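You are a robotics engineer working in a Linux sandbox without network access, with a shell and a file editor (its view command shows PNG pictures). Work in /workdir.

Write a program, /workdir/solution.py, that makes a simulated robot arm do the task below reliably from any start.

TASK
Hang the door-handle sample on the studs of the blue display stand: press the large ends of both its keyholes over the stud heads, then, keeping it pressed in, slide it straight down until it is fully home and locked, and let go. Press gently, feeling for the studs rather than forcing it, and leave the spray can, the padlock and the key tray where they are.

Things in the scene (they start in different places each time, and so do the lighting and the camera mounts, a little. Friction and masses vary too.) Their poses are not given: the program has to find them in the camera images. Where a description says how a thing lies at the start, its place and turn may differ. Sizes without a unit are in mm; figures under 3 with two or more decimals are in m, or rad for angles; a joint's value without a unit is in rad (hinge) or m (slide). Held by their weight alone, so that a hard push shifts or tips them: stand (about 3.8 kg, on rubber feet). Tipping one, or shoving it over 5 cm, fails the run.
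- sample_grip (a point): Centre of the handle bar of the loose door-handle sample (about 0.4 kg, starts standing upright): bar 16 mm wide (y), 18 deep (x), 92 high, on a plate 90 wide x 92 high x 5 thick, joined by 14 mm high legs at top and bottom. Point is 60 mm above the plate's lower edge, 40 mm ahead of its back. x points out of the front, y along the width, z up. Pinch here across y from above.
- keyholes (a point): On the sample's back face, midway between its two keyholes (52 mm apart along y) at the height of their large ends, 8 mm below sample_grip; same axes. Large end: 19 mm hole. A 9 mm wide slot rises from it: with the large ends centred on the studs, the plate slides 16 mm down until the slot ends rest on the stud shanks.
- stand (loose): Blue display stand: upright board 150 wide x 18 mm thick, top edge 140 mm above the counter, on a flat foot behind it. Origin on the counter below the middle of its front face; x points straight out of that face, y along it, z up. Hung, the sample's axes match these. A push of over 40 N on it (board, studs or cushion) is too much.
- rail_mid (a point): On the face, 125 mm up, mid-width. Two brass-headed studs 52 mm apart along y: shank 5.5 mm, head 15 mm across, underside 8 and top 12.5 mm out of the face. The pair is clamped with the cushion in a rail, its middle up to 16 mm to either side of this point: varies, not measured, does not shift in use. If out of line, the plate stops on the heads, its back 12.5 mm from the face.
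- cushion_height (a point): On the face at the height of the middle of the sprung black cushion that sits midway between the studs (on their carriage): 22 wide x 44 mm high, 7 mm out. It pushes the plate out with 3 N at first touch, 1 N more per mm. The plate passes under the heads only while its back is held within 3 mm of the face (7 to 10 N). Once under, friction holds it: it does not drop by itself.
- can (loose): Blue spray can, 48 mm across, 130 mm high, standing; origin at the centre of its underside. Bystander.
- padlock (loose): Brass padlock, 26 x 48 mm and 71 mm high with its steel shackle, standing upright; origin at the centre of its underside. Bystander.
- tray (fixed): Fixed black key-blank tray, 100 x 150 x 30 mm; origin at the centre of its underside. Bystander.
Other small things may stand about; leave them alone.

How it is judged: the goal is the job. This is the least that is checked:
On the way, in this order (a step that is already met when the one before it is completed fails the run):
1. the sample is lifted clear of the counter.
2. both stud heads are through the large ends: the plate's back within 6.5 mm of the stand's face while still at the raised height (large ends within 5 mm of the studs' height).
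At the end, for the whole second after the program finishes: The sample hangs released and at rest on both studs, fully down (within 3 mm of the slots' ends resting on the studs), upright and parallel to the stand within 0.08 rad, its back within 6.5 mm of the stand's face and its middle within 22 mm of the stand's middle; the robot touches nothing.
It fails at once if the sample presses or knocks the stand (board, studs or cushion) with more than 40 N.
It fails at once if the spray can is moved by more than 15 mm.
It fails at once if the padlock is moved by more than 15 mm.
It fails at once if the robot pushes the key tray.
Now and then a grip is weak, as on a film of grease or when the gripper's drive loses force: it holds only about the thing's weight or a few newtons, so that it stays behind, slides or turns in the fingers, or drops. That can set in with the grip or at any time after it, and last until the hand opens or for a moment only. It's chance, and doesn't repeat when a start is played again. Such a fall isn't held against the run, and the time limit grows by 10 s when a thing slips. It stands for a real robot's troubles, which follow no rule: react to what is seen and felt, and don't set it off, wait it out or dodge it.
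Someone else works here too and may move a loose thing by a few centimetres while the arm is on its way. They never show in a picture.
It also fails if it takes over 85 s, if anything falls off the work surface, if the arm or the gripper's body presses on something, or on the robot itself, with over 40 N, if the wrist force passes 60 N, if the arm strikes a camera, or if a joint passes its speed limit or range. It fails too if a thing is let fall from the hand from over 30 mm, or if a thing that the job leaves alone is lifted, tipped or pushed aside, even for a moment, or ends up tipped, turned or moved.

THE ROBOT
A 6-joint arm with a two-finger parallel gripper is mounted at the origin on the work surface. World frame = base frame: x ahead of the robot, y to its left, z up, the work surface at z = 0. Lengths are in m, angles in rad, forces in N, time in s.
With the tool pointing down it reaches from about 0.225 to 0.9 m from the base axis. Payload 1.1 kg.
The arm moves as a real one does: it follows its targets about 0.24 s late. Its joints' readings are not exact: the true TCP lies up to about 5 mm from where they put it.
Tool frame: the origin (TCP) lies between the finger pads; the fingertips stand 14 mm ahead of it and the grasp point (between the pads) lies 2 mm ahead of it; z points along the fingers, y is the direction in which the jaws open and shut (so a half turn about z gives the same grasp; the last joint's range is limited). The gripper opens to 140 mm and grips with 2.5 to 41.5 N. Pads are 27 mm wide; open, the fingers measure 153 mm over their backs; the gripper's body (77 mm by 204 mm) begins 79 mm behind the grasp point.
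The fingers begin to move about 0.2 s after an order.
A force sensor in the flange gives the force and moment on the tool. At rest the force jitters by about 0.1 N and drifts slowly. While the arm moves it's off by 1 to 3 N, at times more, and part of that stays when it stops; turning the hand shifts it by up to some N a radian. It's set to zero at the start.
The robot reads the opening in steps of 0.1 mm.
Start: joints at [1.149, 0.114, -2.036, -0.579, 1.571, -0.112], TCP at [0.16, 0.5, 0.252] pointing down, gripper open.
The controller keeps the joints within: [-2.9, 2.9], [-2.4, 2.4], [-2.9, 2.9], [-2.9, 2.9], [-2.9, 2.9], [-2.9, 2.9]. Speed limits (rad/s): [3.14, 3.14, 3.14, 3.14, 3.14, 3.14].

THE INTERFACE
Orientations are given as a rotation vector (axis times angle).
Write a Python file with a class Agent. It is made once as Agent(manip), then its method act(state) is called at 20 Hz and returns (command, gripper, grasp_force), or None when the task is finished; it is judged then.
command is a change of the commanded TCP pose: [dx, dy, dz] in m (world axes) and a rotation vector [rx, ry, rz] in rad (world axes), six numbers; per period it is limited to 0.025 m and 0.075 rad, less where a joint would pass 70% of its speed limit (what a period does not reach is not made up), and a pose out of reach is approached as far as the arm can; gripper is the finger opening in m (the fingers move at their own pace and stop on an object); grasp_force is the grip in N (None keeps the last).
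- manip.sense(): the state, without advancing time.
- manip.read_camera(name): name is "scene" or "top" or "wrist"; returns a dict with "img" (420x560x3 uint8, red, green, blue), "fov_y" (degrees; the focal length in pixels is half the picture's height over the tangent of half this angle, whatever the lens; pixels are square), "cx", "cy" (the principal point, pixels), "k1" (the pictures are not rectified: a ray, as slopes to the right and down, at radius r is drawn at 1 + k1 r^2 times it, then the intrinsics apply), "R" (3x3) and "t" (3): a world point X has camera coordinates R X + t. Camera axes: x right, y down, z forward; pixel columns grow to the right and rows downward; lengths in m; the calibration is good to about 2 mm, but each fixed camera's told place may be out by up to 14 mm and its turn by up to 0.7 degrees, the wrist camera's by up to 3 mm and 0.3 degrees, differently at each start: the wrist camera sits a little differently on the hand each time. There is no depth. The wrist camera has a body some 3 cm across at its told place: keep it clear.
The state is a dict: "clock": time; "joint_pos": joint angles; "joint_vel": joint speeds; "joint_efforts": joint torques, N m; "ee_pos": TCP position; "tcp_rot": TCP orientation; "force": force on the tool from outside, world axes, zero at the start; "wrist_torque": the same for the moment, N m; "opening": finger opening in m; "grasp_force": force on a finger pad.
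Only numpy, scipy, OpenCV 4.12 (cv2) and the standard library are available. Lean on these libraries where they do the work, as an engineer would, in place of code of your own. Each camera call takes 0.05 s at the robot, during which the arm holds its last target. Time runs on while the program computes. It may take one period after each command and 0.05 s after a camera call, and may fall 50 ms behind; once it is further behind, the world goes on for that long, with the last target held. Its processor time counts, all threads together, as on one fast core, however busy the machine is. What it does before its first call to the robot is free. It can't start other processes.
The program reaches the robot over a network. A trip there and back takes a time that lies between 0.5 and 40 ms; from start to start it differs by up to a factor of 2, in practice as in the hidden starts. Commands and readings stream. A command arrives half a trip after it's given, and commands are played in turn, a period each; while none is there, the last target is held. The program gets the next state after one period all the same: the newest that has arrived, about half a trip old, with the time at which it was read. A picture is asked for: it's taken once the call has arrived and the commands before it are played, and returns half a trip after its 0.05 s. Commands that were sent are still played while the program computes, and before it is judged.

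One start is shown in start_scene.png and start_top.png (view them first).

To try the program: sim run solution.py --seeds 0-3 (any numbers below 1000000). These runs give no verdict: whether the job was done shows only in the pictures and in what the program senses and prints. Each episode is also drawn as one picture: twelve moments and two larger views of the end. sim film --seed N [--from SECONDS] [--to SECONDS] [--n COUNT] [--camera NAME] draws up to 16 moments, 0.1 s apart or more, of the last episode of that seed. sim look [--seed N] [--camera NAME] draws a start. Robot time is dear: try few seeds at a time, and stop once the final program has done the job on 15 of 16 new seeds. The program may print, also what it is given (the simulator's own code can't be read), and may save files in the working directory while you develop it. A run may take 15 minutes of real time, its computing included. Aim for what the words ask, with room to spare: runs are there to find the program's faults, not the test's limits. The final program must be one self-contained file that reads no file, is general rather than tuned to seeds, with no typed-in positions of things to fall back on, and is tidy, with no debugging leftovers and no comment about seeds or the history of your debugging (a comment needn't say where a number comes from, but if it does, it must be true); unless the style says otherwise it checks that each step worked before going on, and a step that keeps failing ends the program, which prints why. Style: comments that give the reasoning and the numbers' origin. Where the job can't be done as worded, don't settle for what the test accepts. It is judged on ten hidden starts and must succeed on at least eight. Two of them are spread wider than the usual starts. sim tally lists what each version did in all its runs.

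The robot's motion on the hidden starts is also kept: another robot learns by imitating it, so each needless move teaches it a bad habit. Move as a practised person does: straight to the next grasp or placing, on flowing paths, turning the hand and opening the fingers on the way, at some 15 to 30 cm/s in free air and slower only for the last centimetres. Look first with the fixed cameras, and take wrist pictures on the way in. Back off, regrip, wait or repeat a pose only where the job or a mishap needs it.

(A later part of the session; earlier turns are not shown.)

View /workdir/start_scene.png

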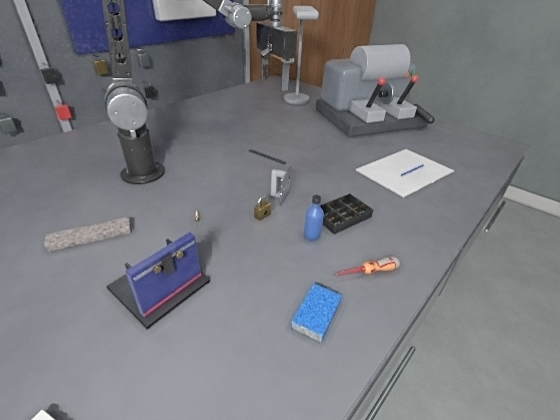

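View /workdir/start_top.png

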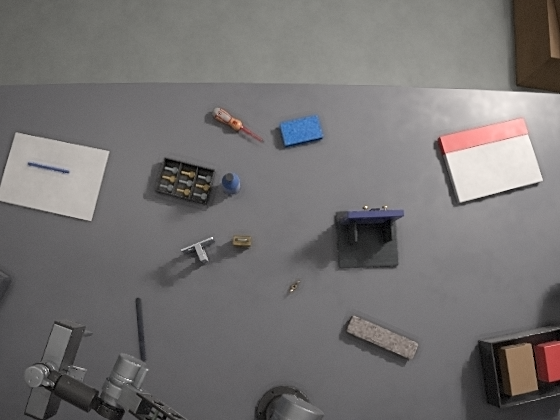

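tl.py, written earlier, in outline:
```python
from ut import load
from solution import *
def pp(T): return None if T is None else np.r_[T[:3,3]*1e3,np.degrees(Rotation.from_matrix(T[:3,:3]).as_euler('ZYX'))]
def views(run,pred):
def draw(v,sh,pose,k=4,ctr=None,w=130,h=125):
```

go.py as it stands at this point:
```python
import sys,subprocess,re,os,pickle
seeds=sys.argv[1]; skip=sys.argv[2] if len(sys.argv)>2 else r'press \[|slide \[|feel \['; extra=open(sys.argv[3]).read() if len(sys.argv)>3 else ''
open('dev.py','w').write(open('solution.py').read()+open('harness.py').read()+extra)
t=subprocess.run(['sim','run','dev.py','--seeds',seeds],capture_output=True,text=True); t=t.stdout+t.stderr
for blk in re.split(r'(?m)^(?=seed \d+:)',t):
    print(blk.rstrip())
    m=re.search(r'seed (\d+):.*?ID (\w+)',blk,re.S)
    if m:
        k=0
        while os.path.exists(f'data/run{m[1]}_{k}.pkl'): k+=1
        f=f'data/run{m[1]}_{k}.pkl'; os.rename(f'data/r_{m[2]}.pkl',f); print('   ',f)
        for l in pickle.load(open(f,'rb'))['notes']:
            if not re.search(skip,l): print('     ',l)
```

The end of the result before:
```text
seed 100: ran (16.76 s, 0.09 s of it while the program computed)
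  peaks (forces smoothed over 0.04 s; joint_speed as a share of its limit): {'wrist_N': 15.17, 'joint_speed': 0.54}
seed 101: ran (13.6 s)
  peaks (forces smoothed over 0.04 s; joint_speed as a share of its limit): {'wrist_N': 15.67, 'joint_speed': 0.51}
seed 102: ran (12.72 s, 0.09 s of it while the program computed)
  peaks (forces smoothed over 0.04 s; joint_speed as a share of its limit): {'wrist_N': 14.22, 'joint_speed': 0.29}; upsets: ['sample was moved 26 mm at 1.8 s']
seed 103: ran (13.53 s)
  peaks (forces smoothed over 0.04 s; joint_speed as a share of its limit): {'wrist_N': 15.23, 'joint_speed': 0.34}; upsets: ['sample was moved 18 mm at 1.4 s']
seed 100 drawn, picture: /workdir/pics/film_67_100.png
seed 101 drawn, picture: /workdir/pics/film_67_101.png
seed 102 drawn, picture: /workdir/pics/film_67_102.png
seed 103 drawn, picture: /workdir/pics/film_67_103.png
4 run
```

```bash
cd /workdir && cat > ends.py <<'E'
import sys,glob,cv2,numpy as np,os
I=[]
for s in sys.argv[1:]:
    im=cv2.imread(max(glob.glob(f'pics/film_*_{s}.png'),key=os.path.getmtime))
    a=cv2.resize(im[835:1035,210:450],(400,333),interpolation=cv2.INTER_CUBIC); b=cv2.resize(im[450:675,900:1200],(400,300),interpolation=cv2.INTER_CUBIC)
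    cv2.putText(a,s,(5,25),0,.8,(0,255,255),2); I.append(np.vstack([a,b]))
cv2.imwrite('m1.png',np.vstack([np.hstack(I[k:k+4]) for k in range(0,len(I),4)]))
E
python3 ends.py 100 101 102 103
```

View /workdir/m1.png

View /workdir/pics/film_67_100.png

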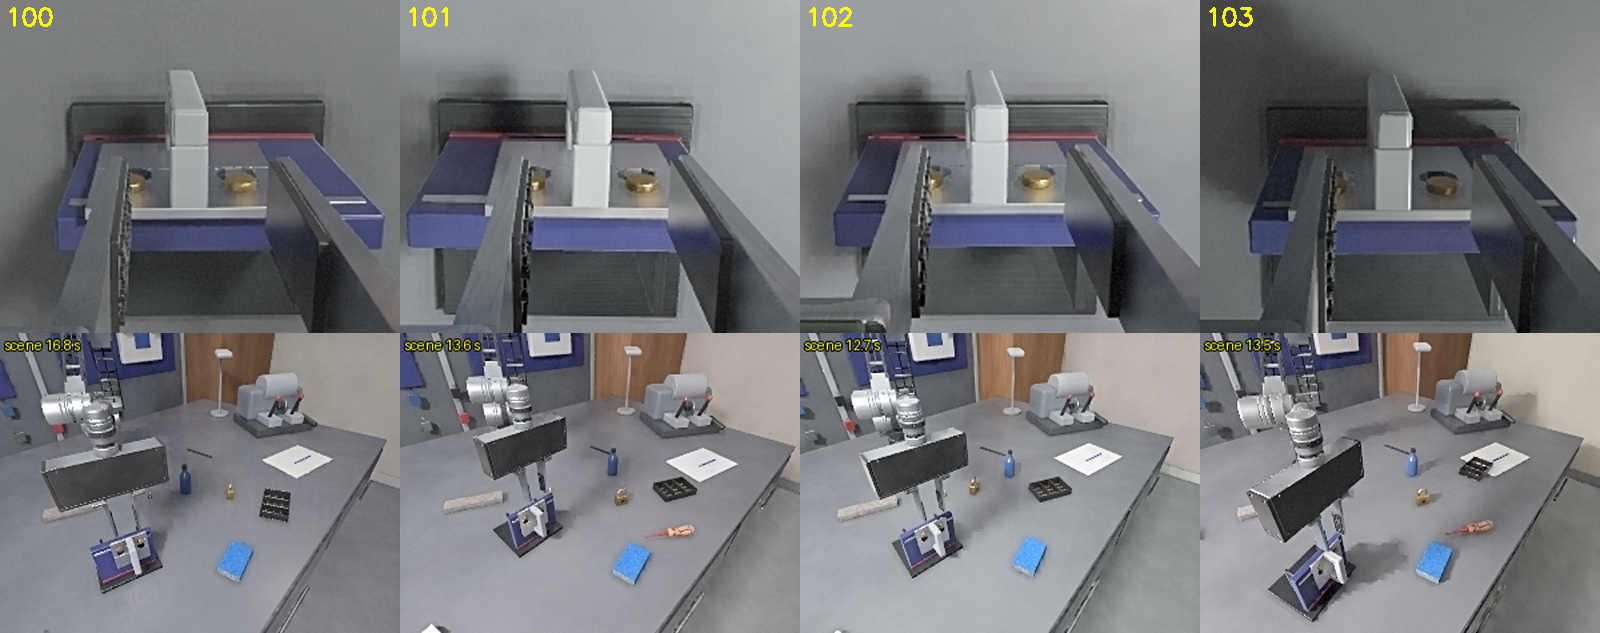

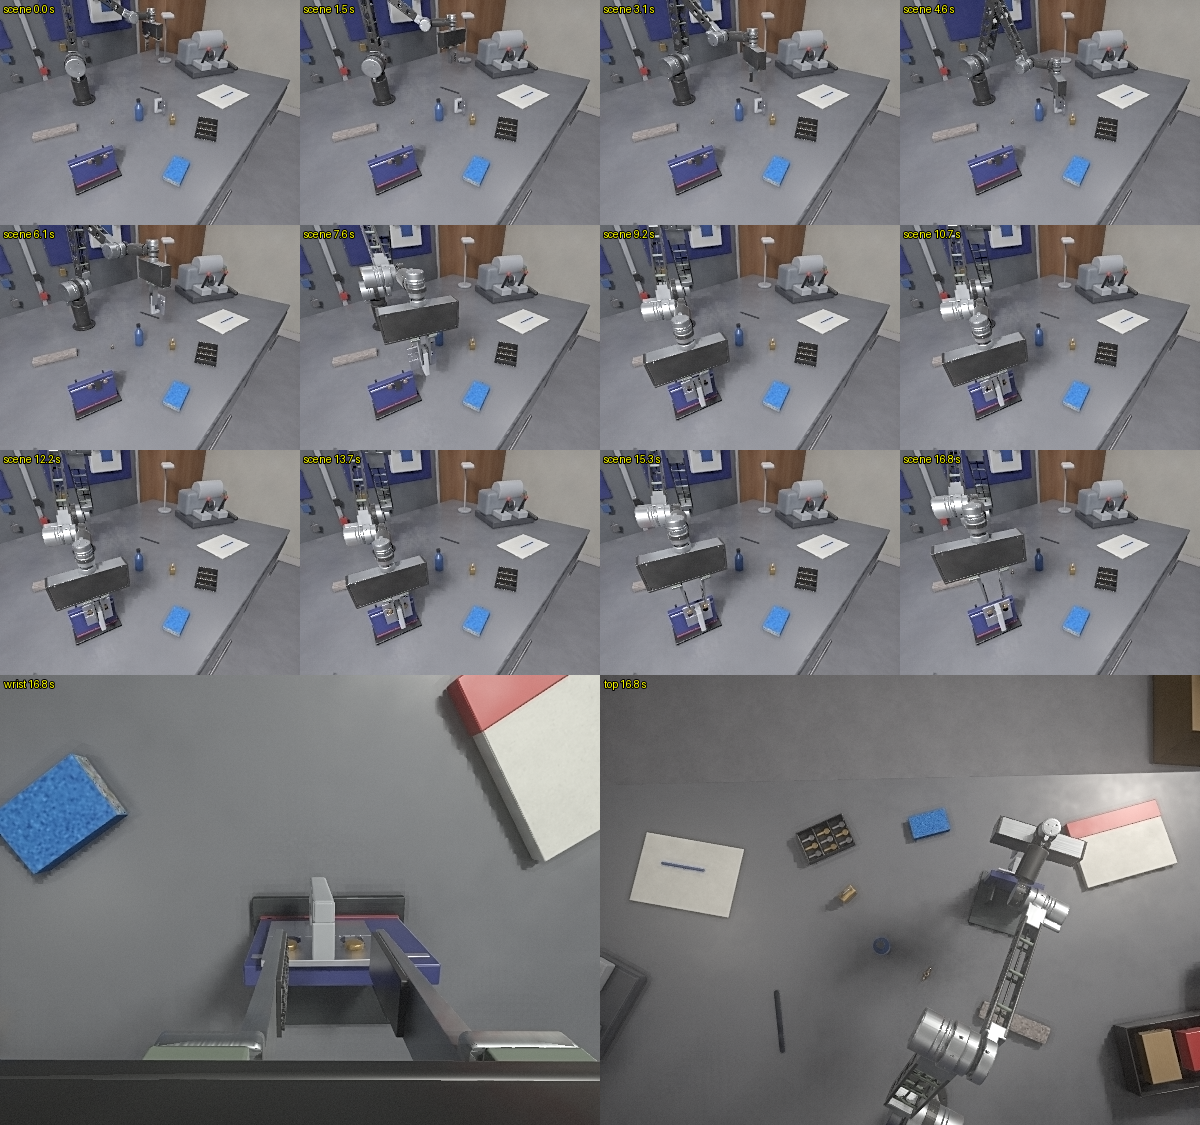

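```bash
cd /workdir && sed -i "s/open('solution.py')/open('v3.py')/" go.py && python3 go.py 100 'xxx' | cut -c1-130
```

```text

seed 100: ran (13.97 s)
  peaks (forces smoothed over 0.04 s; joint_speed as a share of its limit): {'wrist_N': 14.63, 'joint_speed': 0.54}
  printed:
    ID a994995c
seed 100 drawn, picture: /workdir/pics/film_68_100.png
1 run
    data/run100_0.pkl
      0.0 mount [-1.68 -0.1  -0.5  -0.    0.   -0.  ] True
      0.0 top [ 469.43  226.05   -2.3  -125.      0.      0.  ] [ 599.64 -297.06    0.    -18.04    0.      0.  ]
      0.0 >> pick
      2.425 sample None [373.64 276.13 207.04]
      2.9833 sample [ 476.59  242.3    -2.46 -124.83    0.      0.  ] [430.78 215.46 194.09]
      3.2333 sample [ 474.3   245.24   -2.22 -123.67    0.      0.  ] [444.77 200.99 190.59]
      3.5 sample [ 473.73  245.44   -2.28 -123.27    0.      0.  ] [453.24 200.74 173.14]
      3.7667 sample [ 473.58  245.14   -2.32 -123.17    0.      0.  ] [454.72 206.42 129.19]
      4.5833 closed 0.0158 41.5091
      4.5833 >> bring
      5.0833 held 0.631 [-0.25 -0.8   0.11 -0.04  0.22 -0.  ]
      6.0 held 0.7976 [-0.73 -0.85 -0.17 -0.25  0.03 -0.  ]
      6.9167 held 0.7711 [-0.67 -0.63 -0.16 -0.31 -0.36  0.  ]
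      7.175 held 0.7619 [-0.53 -0.7   0.03 -0.25  0.14 -0.  ]
      7.2833 stand True [ 607.69 -282.66   -1.27  -16.81    0.01    0.  ] 15.2514 [-19.79 140.4   96.84]
      7.4333 held 0.7976 [-0.44 -0.41 -0.05  0.27  0.    0.  ]
      7.5417 stand True [ 604.76 -285.32   -0.76  -17.17   -0.04   -0.  ] 15.4167 [16.25 94.44 90.57]
      7.8917 held 0.7976 [-0.44 -0.37  0.05  0.38 -0.08 -0.  ]
      8.0 stand True [ 603.42 -279.87   -1.53  -18.08    0.02    0.01] 15.4167 [31.27  0.95 73.84]
      8.35 held 0.7765 [-0.81 -0.81 -0.6  -0.86 -3.72  0.05]
      8.4667 stand True [ 603.15 -277.2    -1.2   -18.38    0.01   -0.  ] 15.4167 [25.39 -4.25  5.57]
      8.7167 held 0.7882 [-0.91 -0.8  -0.56 -0.84 -3.8   0.03]
      8.8333 stand True [ 603.35 -277.43   -1.22  -18.32    0.      0.  ] 15.4167 [23.57  0.29  0.95]
      8.8333 press [23.57  0.29  0.95] [22.07  0.29  0.95] [0. 0. 0.]
      8.8333 >> hang/press
      8.8833 press [23.47  0.5   1.18] [20.57  0.29  0.95] [-0.07 -0.05  0.32]
      8.9333 press [23.28  0.64  1.24] [19.07  0.24  0.85] [-0.09  0.32  0.37]
      8.9833 press [22.97  0.71  1.19] [17.57  0.18  0.75] [0.25 0.16 0.14]
      9.0333 press [22.46  0.71  1.02] [16.07  0.12  0.67] [0.17 0.3  0.53]
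      9.0833 press [22.03  0.69  0.83] [14.57  0.07  0.6 ] [0.17 0.2  0.24]
      9.1333 press [21.15  0.77  0.67] [13.07  0.    0.55] [ 0.1  -0.27 -0.13]
      9.1833 press [19.64  0.97  0.46] [13.07 -0.07  0.51] [ 0.36  0.15 -0.29]
      9.2333 press [17.94  1.2   0.29] [13.07 -0.17  0.49] [ 0.13  0.17 -0.1 ]
      9.2833 press [16.51  1.4   0.31] [12.51 -0.28  0.47] [ 0.25 -0.07 -0.45]
      9.3333 press [15.25  1.57  0.44] [11.76 -0.41  0.43] [-0.12 -0.48 -0.6 ]
      9.3833 press [14.31  1.59  0.59] [11.01 -0.53  0.38] [-0.12  0.14 -0.66]
      9.4333 press [13.66  1.44  0.7 ] [10.26 -0.65  0.33] [ 0.23 -0.09  0.05]
      9.4833 press [13.1   1.17  0.74] [ 9.51 -0.65  0.33] [ 0.05  0.07 -0.41]
      9.5333 press [12.49  0.88  0.69] [ 8.76 -0.65  0.33] [ 0.11  0.15 -0.74]
      9.5833 press [11.8   0.61  0.61] [ 8.01 -0.65  0.33] [ 0.76  0.14 -0.57]
      9.6333 press [11.06  0.37  0.52] [ 7.26 -0.65  0.33] [ 0.27 -0.18 -0.26]
      9.6833 press [10.32  0.16  0.47] [ 6.51 -0.65  0.33] [-0.2   0.02 -0.81]
      9.7333 press [9.58 0.03 0.45] [ 5.76 -0.65  0.33] [ 0.12  0.3  -0.48]
      9.7833 press [ 8.83 -0.06  0.45] [ 5.01 -0.65  0.33] [-0.17  0.53 -0.4 ]
      9.8333 press [ 8.55 -0.12  0.67] [ 4.26 -0.65  0.33] [ 3.06  0.39 -1.84]
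      9.8833 press [ 8.21 -0.16  0.92] [ 3.51 -0.65  0.33] [ 3.67  0.28 -2.  ]
      9.9333 press [ 7.54 -0.16  0.96] [ 2.76 -0.65  0.33] [ 4.    0.34 -1.99]
      9.9833 press [ 6.83 -0.16  0.97] [ 2.01 -0.65  0.33] [ 4.61  0.4  -2.26]
      10.0333 press [ 6.12 -0.18  1.  ] [ 1.26 -0.65  0.33] [ 5.63  0.17 -2.81]
      10.0833 press [ 5.47 -0.17  1.04] [ 0.51 -0.65  0.33] [ 6.06  0.16 -3.26]
      10.1333 press [ 4.83 -0.17  1.07] [-0.24 -0.65  0.33] [ 6.84 -0.23 -3.79]
      10.1833 press [ 4.21 -0.17  1.09] [-0.99 -0.65  0.33] [ 7.25  0.14 -4.57]
      10.2333 press [ 3.6  -0.17  1.13] [-1.74 -0.65  0.33] [ 7.66  0.06 -4.78]
      10.2833 slide [ 2.99 -0.17  1.17] [-1.77 -0.63 -0.33] [ 8.6   0.33 -5.09]
      10.2833 >> hang/slide
      10.4 slide [ 1.9  -0.2   1.41] [-1.73 -0.61 -1.83] [10.68  0.38 -5.78]
      10.45 slide [ 1.46 -0.16  1.54] [-1.68 -0.6  -3.33] [11.11  0.13 -5.5 ]
      10.5 slide [ 0.99 -0.1   1.46] [-1.65 -0.58 -4.83] [10.73  0.22 -4.64]
      10.55 slide [ 0.97 -0.1   1.38] [-1.62 -0.58 -6.33] [10.46  0.33 -2.78]
      10.6 slide [ 1.08 -0.09  1.3 ] [-1.62 -0.57 -7.83] [ 9.34  0.62 -1.05]
      10.65 slide [ 1.27 -0.1   1.21] [-1.64 -0.56 -9.33] [8.81 0.99 0.22]
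      10.7 slide [ 1.74 -0.12  1.03] [ -1.68  -0.54 -10.83] [8.23 1.14 2.71]
      10.75 slide [ 2.39 -0.19  0.78] [ -1.75  -0.52 -12.33] [7.36 1.15 4.57]
      10.8 slide [ 2.75 -0.31  0.06] [ -1.81  -0.49 -13.83] [7.43 0.41 4.38]
      10.85 slide [ 2.8  -0.36 -1.19] [ -1.88  -0.46 -15.33] [7.18 0.65 4.52]
      10.9 slide [ 2.75 -0.37 -2.66] [ -1.96  -0.42 -16.83] [6.78 0.69 4.39]
      10.95 slide [ 2.7  -0.36 -4.2 ] [ -2.03  -0.38 -18.33] [7.04 0.47 5.06]
      11.0 slide [ 2.66 -0.35 -5.71] [ -2.1   -0.35 -18.93] [7.43 0.69 4.94]
      11.05 slide [ 2.65 -0.35 -7.18] [ -2.15  -0.31 -19.53] [7.61 0.75 5.4 ]
      11.1 slide [ 2.62 -0.35 -8.67] [ -2.21  -0.28 -20.13] [7.67 0.53 5.02]
      11.15 slide [  2.61  -0.34 -10.03] [ -2.26  -0.25 -20.73] [7.72 0.94 4.63]
      11.2 slide [  2.52  -0.33 -11.29] [ -2.31  -0.21 -21.33] [7.97 1.09 4.94]
      11.25 slide [  2.47  -0.32 -12.32] [ -2.34  -0.18 -21.93] [8.21 0.13 4.54]
      11.3 slide [  2.44  -0.31 -13.17] [ -2.39  -0.15 -22.53] [7.92 0.62 4.76]
      11.35 slide [  2.42  -0.31 -13.9 ] [ -2.44  -0.12 -23.13] [8.01 0.65 4.56]
      11.4 slide [  2.42  -0.31 -14.55] [ -2.47  -0.09 -23.73] [8.42 0.29 4.75]
      11.45 slide [  2.42  -0.31 -15.15] [ -2.52  -0.06 -24.33] [7.92 0.71 6.04]
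      11.5 slide [  2.7   -0.34 -15.33] [ -2.58  -0.02 -24.93] [7.46 1.36 8.72]
      11.55 slide [  3.03  -0.36 -15.39] [ -2.66   0.01 -25.53] [6.79 1.69 9.24]
      11.6 home [  3.28  -0.4  -15.5 ] [ 6.12  1.85 10.74]
      11.6 >> release/let_go
      11.85 >> release
      12.6 hung [ 0.   -0.02 -0.83 -0.06  0.    0.  ] 1.0
      12.6 >>
```

```bash
cd /workdir && cat > t42.py <<'E'
from tl import *
I=[]
for run,a,b in (('run100_0',7.3,10.4),('run10_0',9.9,12.9)):
    V=views(run,lambda p:a<p['st']['clock']<b); h0=V[0].p['held']
    V=V[:3]+V[-1:]
    for v in V: I.append(draw(v,SAMPLE_FRONT,v.hand@h0,k=3,w=150,h=170,ctr=(265,250)))
    v=V[-1]; ref=v.p['stand']; v.hide(SAMPLE_SOLIDS,v.hand@v.p['held'],2); S=Stand(ref); S.refit(v,ref,.003); print(pp(inverse(ref)@S.pose))
sheet(I,4)
E
python3 t42.py
```

View /workdir/m1.png

```text
[-0.2  -0.26  0.06 -0.02  0.01 -0.01]
[-0.46 -0.02  0.5  -0.14 -0.04 -0.02]
```

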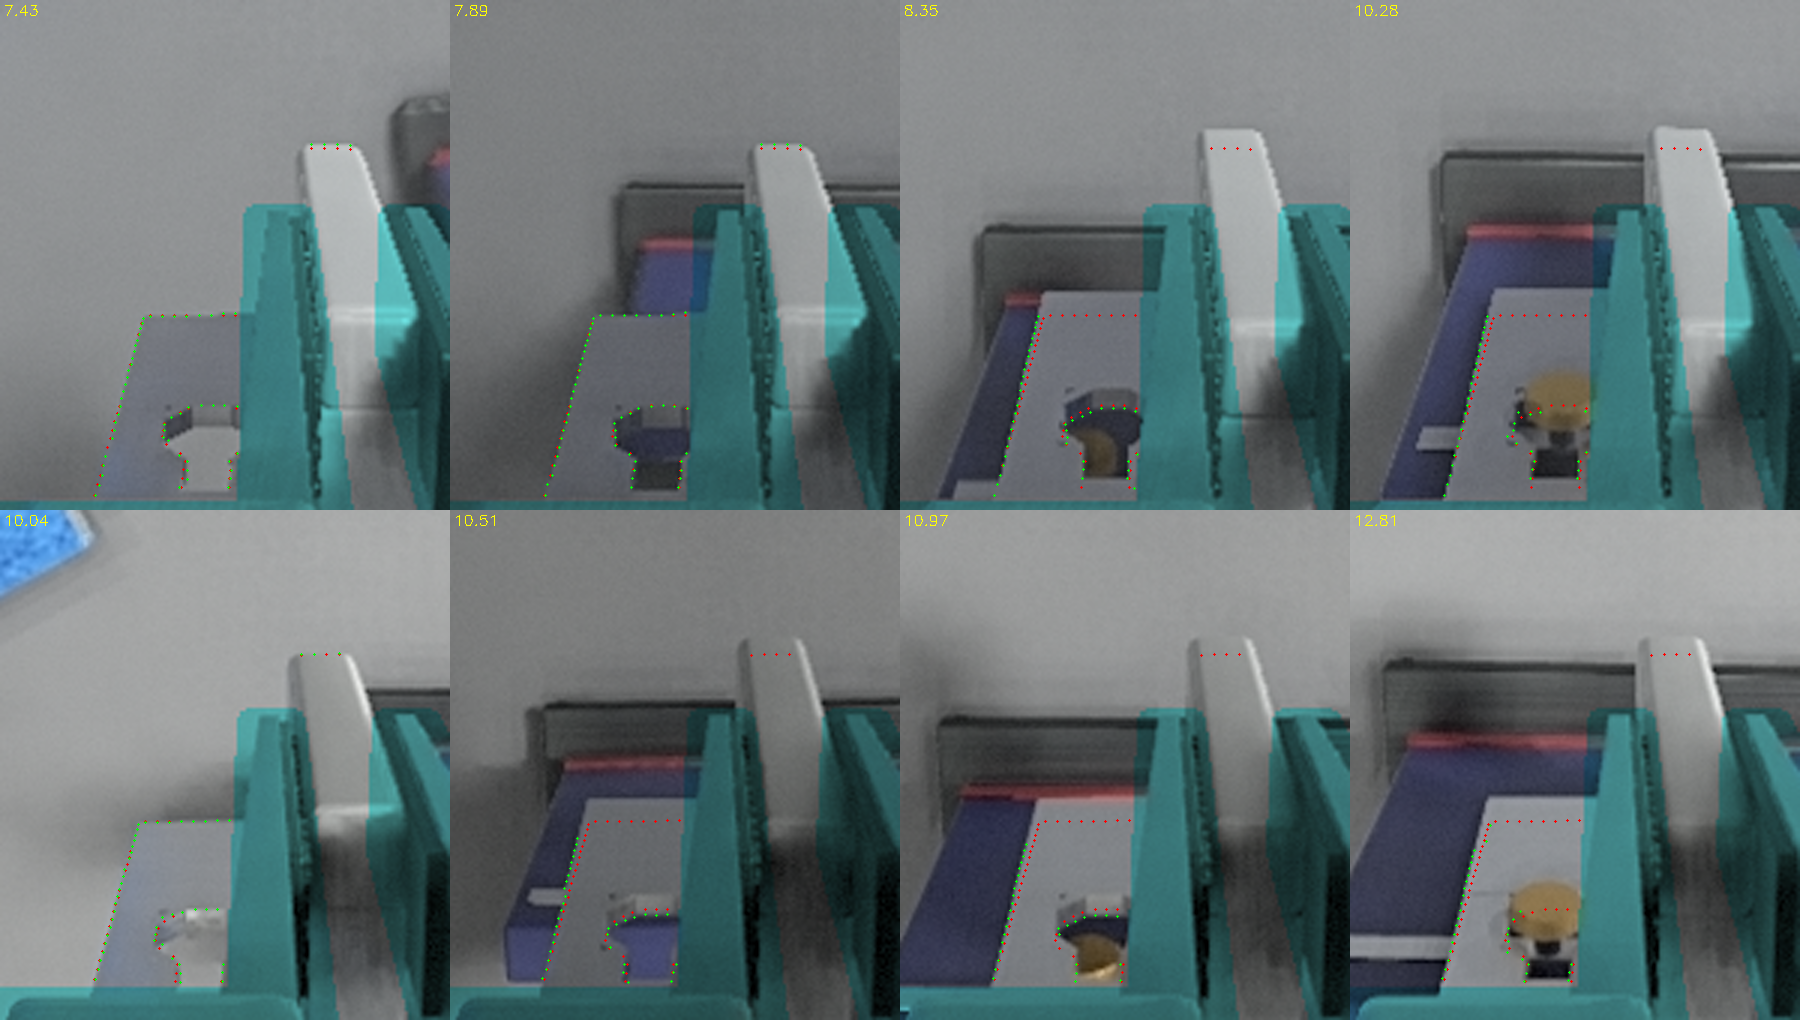

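```bash
cd /workdir && sim run solution.py --seeds 104-109 && python3 ends.py 104 105 106 107 108 109 104 105
```

View /workdir/m1.png

```text
seed 104: ran (13.4 s)
  peaks (forces smoothed over 0.04 s; joint_speed as a share of its limit): {'wrist_N': 12.48, 'joint_speed': 0.4}
seed 105: ran (12.55 s, 0.07 s of it while the program computed)
  peaks (forces smoothed over 0.04 s; joint_speed as a share of its limit): {'wrist_N': 15.21, 'joint_speed': 0.33}; upsets: ['sample was moved 29 mm at 2.1 s']
seed 106: ran (14.08 s)
  peaks (forces smoothed over 0.04 s; joint_speed as a share of its limit): {'wrist_N': 13.27, 'joint_speed': 0.34}
seed 107: ran (13.29 s, 0.05 s of it while the program computed)
  peaks (forces smoothed over 0.04 s; joint_speed as a share of its limit): {'wrist_N': 14.3, 'joint_speed': 0.54}
seed 108: ran (13.64 s)
  peaks (forces smoothed over 0.04 s; joint_speed as a share of its limit): {'wrist_N': 14.76, 'joint_speed': 0.25}; upsets: ['sample was moved 27 mm at 1.2 s']
seed 109: ran (12.75 s)
  peaks (forces smoothed over 0.04 s; joint_speed as a share of its limit): {'wrist_N': 16.09, 'joint_speed': 0.23}
seed 104 drawn, picture: /workdir/pics/film_74_104.png
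seed 105 drawn, picture: /workdir/pics/film_74_105.png
seed 106 drawn, picture: /workdir/pics/film_74_106.png
seed 107 drawn, picture: /workdir/pics/film_74_107.png
seed 108 drawn, picture: /workdir/pics/film_74_108.png
seed 109 drawn, picture: /workdir/pics/film_74_109.png
6 run
```

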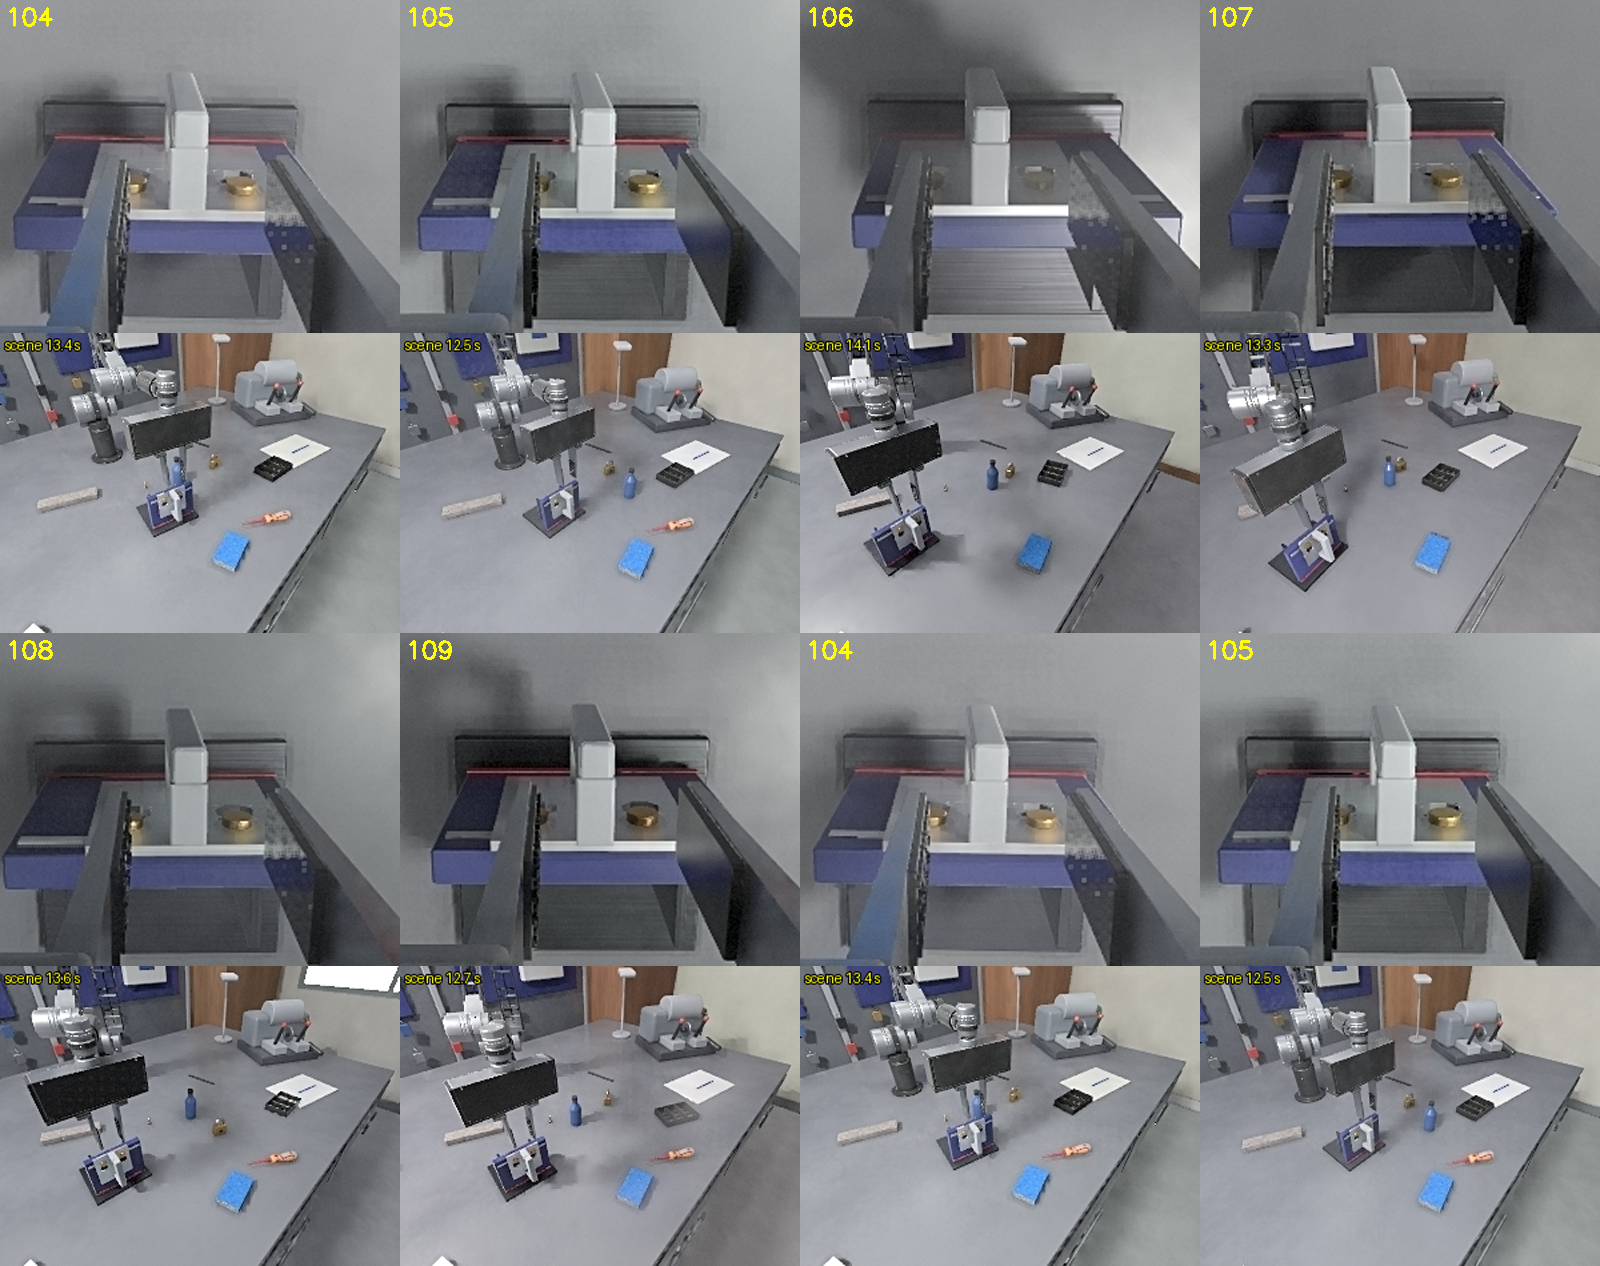

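```bash
cd /workdir && sim run solution.py --seeds 110-115 && python3 ends.py 110 111 112 113 114 115 114 115; sim tally | tail -12
```

View /workdir/m1.png

```text
seed 110: ran (13.17 s)
  peaks (forces smoothed over 0.04 s; joint_speed as a share of its limit): {'wrist_N': 14.48, 'joint_speed': 0.48}
seed 111: ran (13.62 s, 0.1 s of it while the program computed)
  peaks (forces smoothed over 0.04 s; joint_speed as a share of its limit): {'wrist_N': 16.33, 'joint_speed': 0.49}
seed 112: ran (12.84 s)
  peaks (forces smoothed over 0.04 s; joint_speed as a share of its limit): {'wrist_N': 16.07, 'joint_speed': 0.26}
seed 113: ran (13.97 s)
  peaks (forces smoothed over 0.04 s; joint_speed as a share of its limit): {'wrist_N': 15.25, 'joint_speed': 0.4}
seed 114: ran (14.2 s)
  peaks (forces smoothed over 0.04 s; joint_speed as a share of its limit): {'wrist_N': 14.03, 'joint_speed': 0.56}
seed 115: ran (13.83 s)
  peaks (forces smoothed over 0.04 s; joint_speed as a share of its limit): {'wrist_N': 14.99, 'joint_speed': 0.41}
seed 110 drawn, picture: /workdir/pics/film_80_110.png
seed 111 drawn, picture: /workdir/pics/film_80_111.png
seed 112 drawn, picture: /workdir/pics/film_80_112.png
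seed 113 drawn, picture: /workdir/pics/film_80_113.png
seed 114 drawn, picture: /workdir/pics/film_80_114.png
seed 115 drawn, picture: /workdir/pics/film_80_115.png
6 run
version 11, dev.py: 3 runs, on seeds 14-16; peak wrist force 20 N, highest fall 67 mm, largest shift of a thing to be left alone 0 mm
version 12, dev.py: 4 runs, on seeds 15-16,18-19; peak wrist force 17 N, highest fall 67 mm, largest shift of a thing to be left alone 0 mm
version 13, dev.py: 1 runs, on seeds 17; peak wrist force 15 N, highest fall 0 mm, largest shift of a thing to be left alone 0 mm
version 14, dev.py: 1 runs, on seeds 20; peak wrist force 15 N, highest fall 0 mm, largest shift of a thing to be left alone 0 mm
version 15, dev.py: 1 runs, on seeds 2; peak wrist force 18 N, highest fall 0 mm, largest shift of a thing to be left alone 0 mm
version 16, dev.py: 1 runs, on seeds 21; peak wrist force 13 N, highest fall 0 mm, largest shift of a thing to be left alone 0 mm
version 17, dev.py: 1 runs, on seeds 22; peak wrist force 16 N, highest fall 0 mm, largest shift of a thing to be left alone 0 mm
version 18, dev.py: 1 runs, on seeds 2; peak wrist force 17 N, highest fall 0 mm, largest shift of a thing to be left alone 0 mm
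version 19, dev.py: 1 runs, on seeds 23; peak wrist force 18 N, highest fall 0 mm, largest shift of a thing to be left alone 0 mm
version 20, dev.py: 1 runs, on seeds 22; peak wrist force 17 N, highest fall 0 mm, largest shift of a thing to be left alone 0 mm
version 21, solution.py as it stands: 16 runs, on seeds 100-115; peak wrist force 16 N, highest fall 0 mm, largest shift of a thing to be left alone 0 mm
version 22, dev.py: 1 runs, on seeds 100; peak wrist force 15 N, highest fall 0 mm, largest shift of a thing to be left alone 0 mm
```

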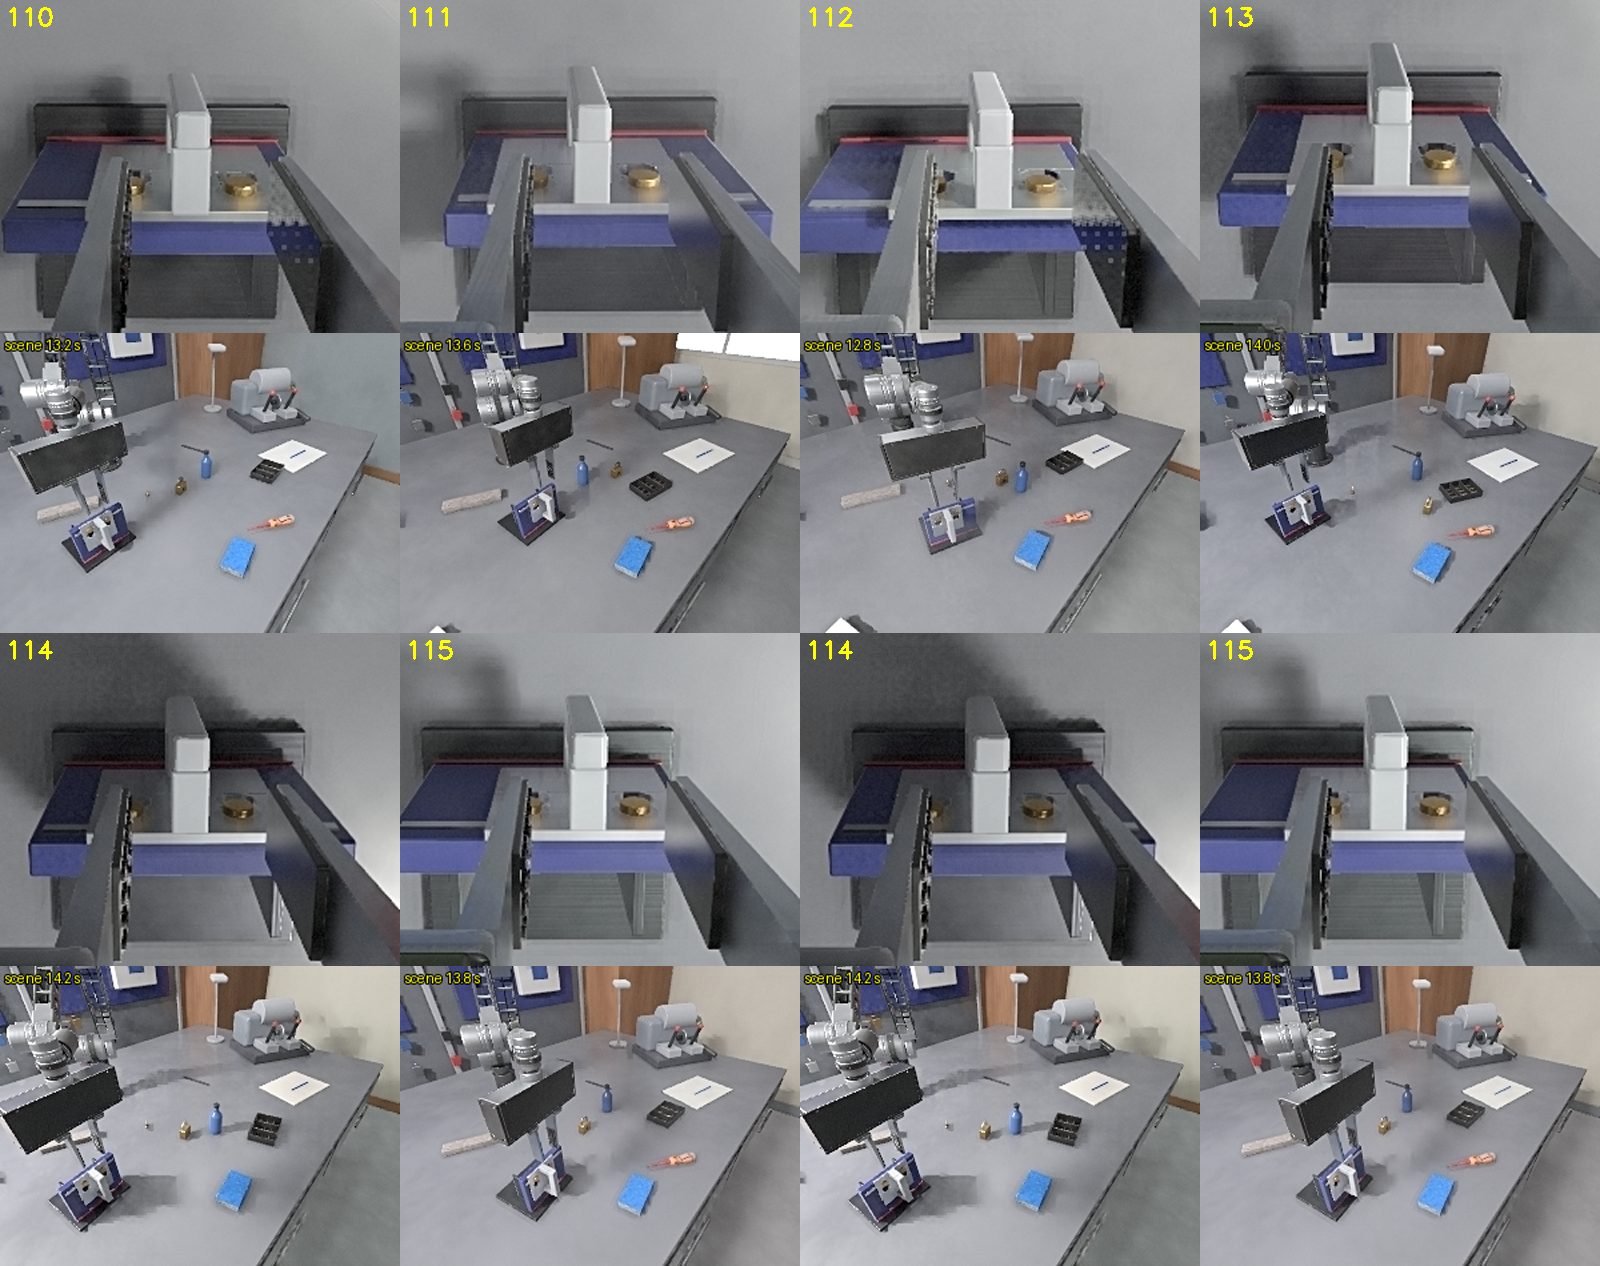

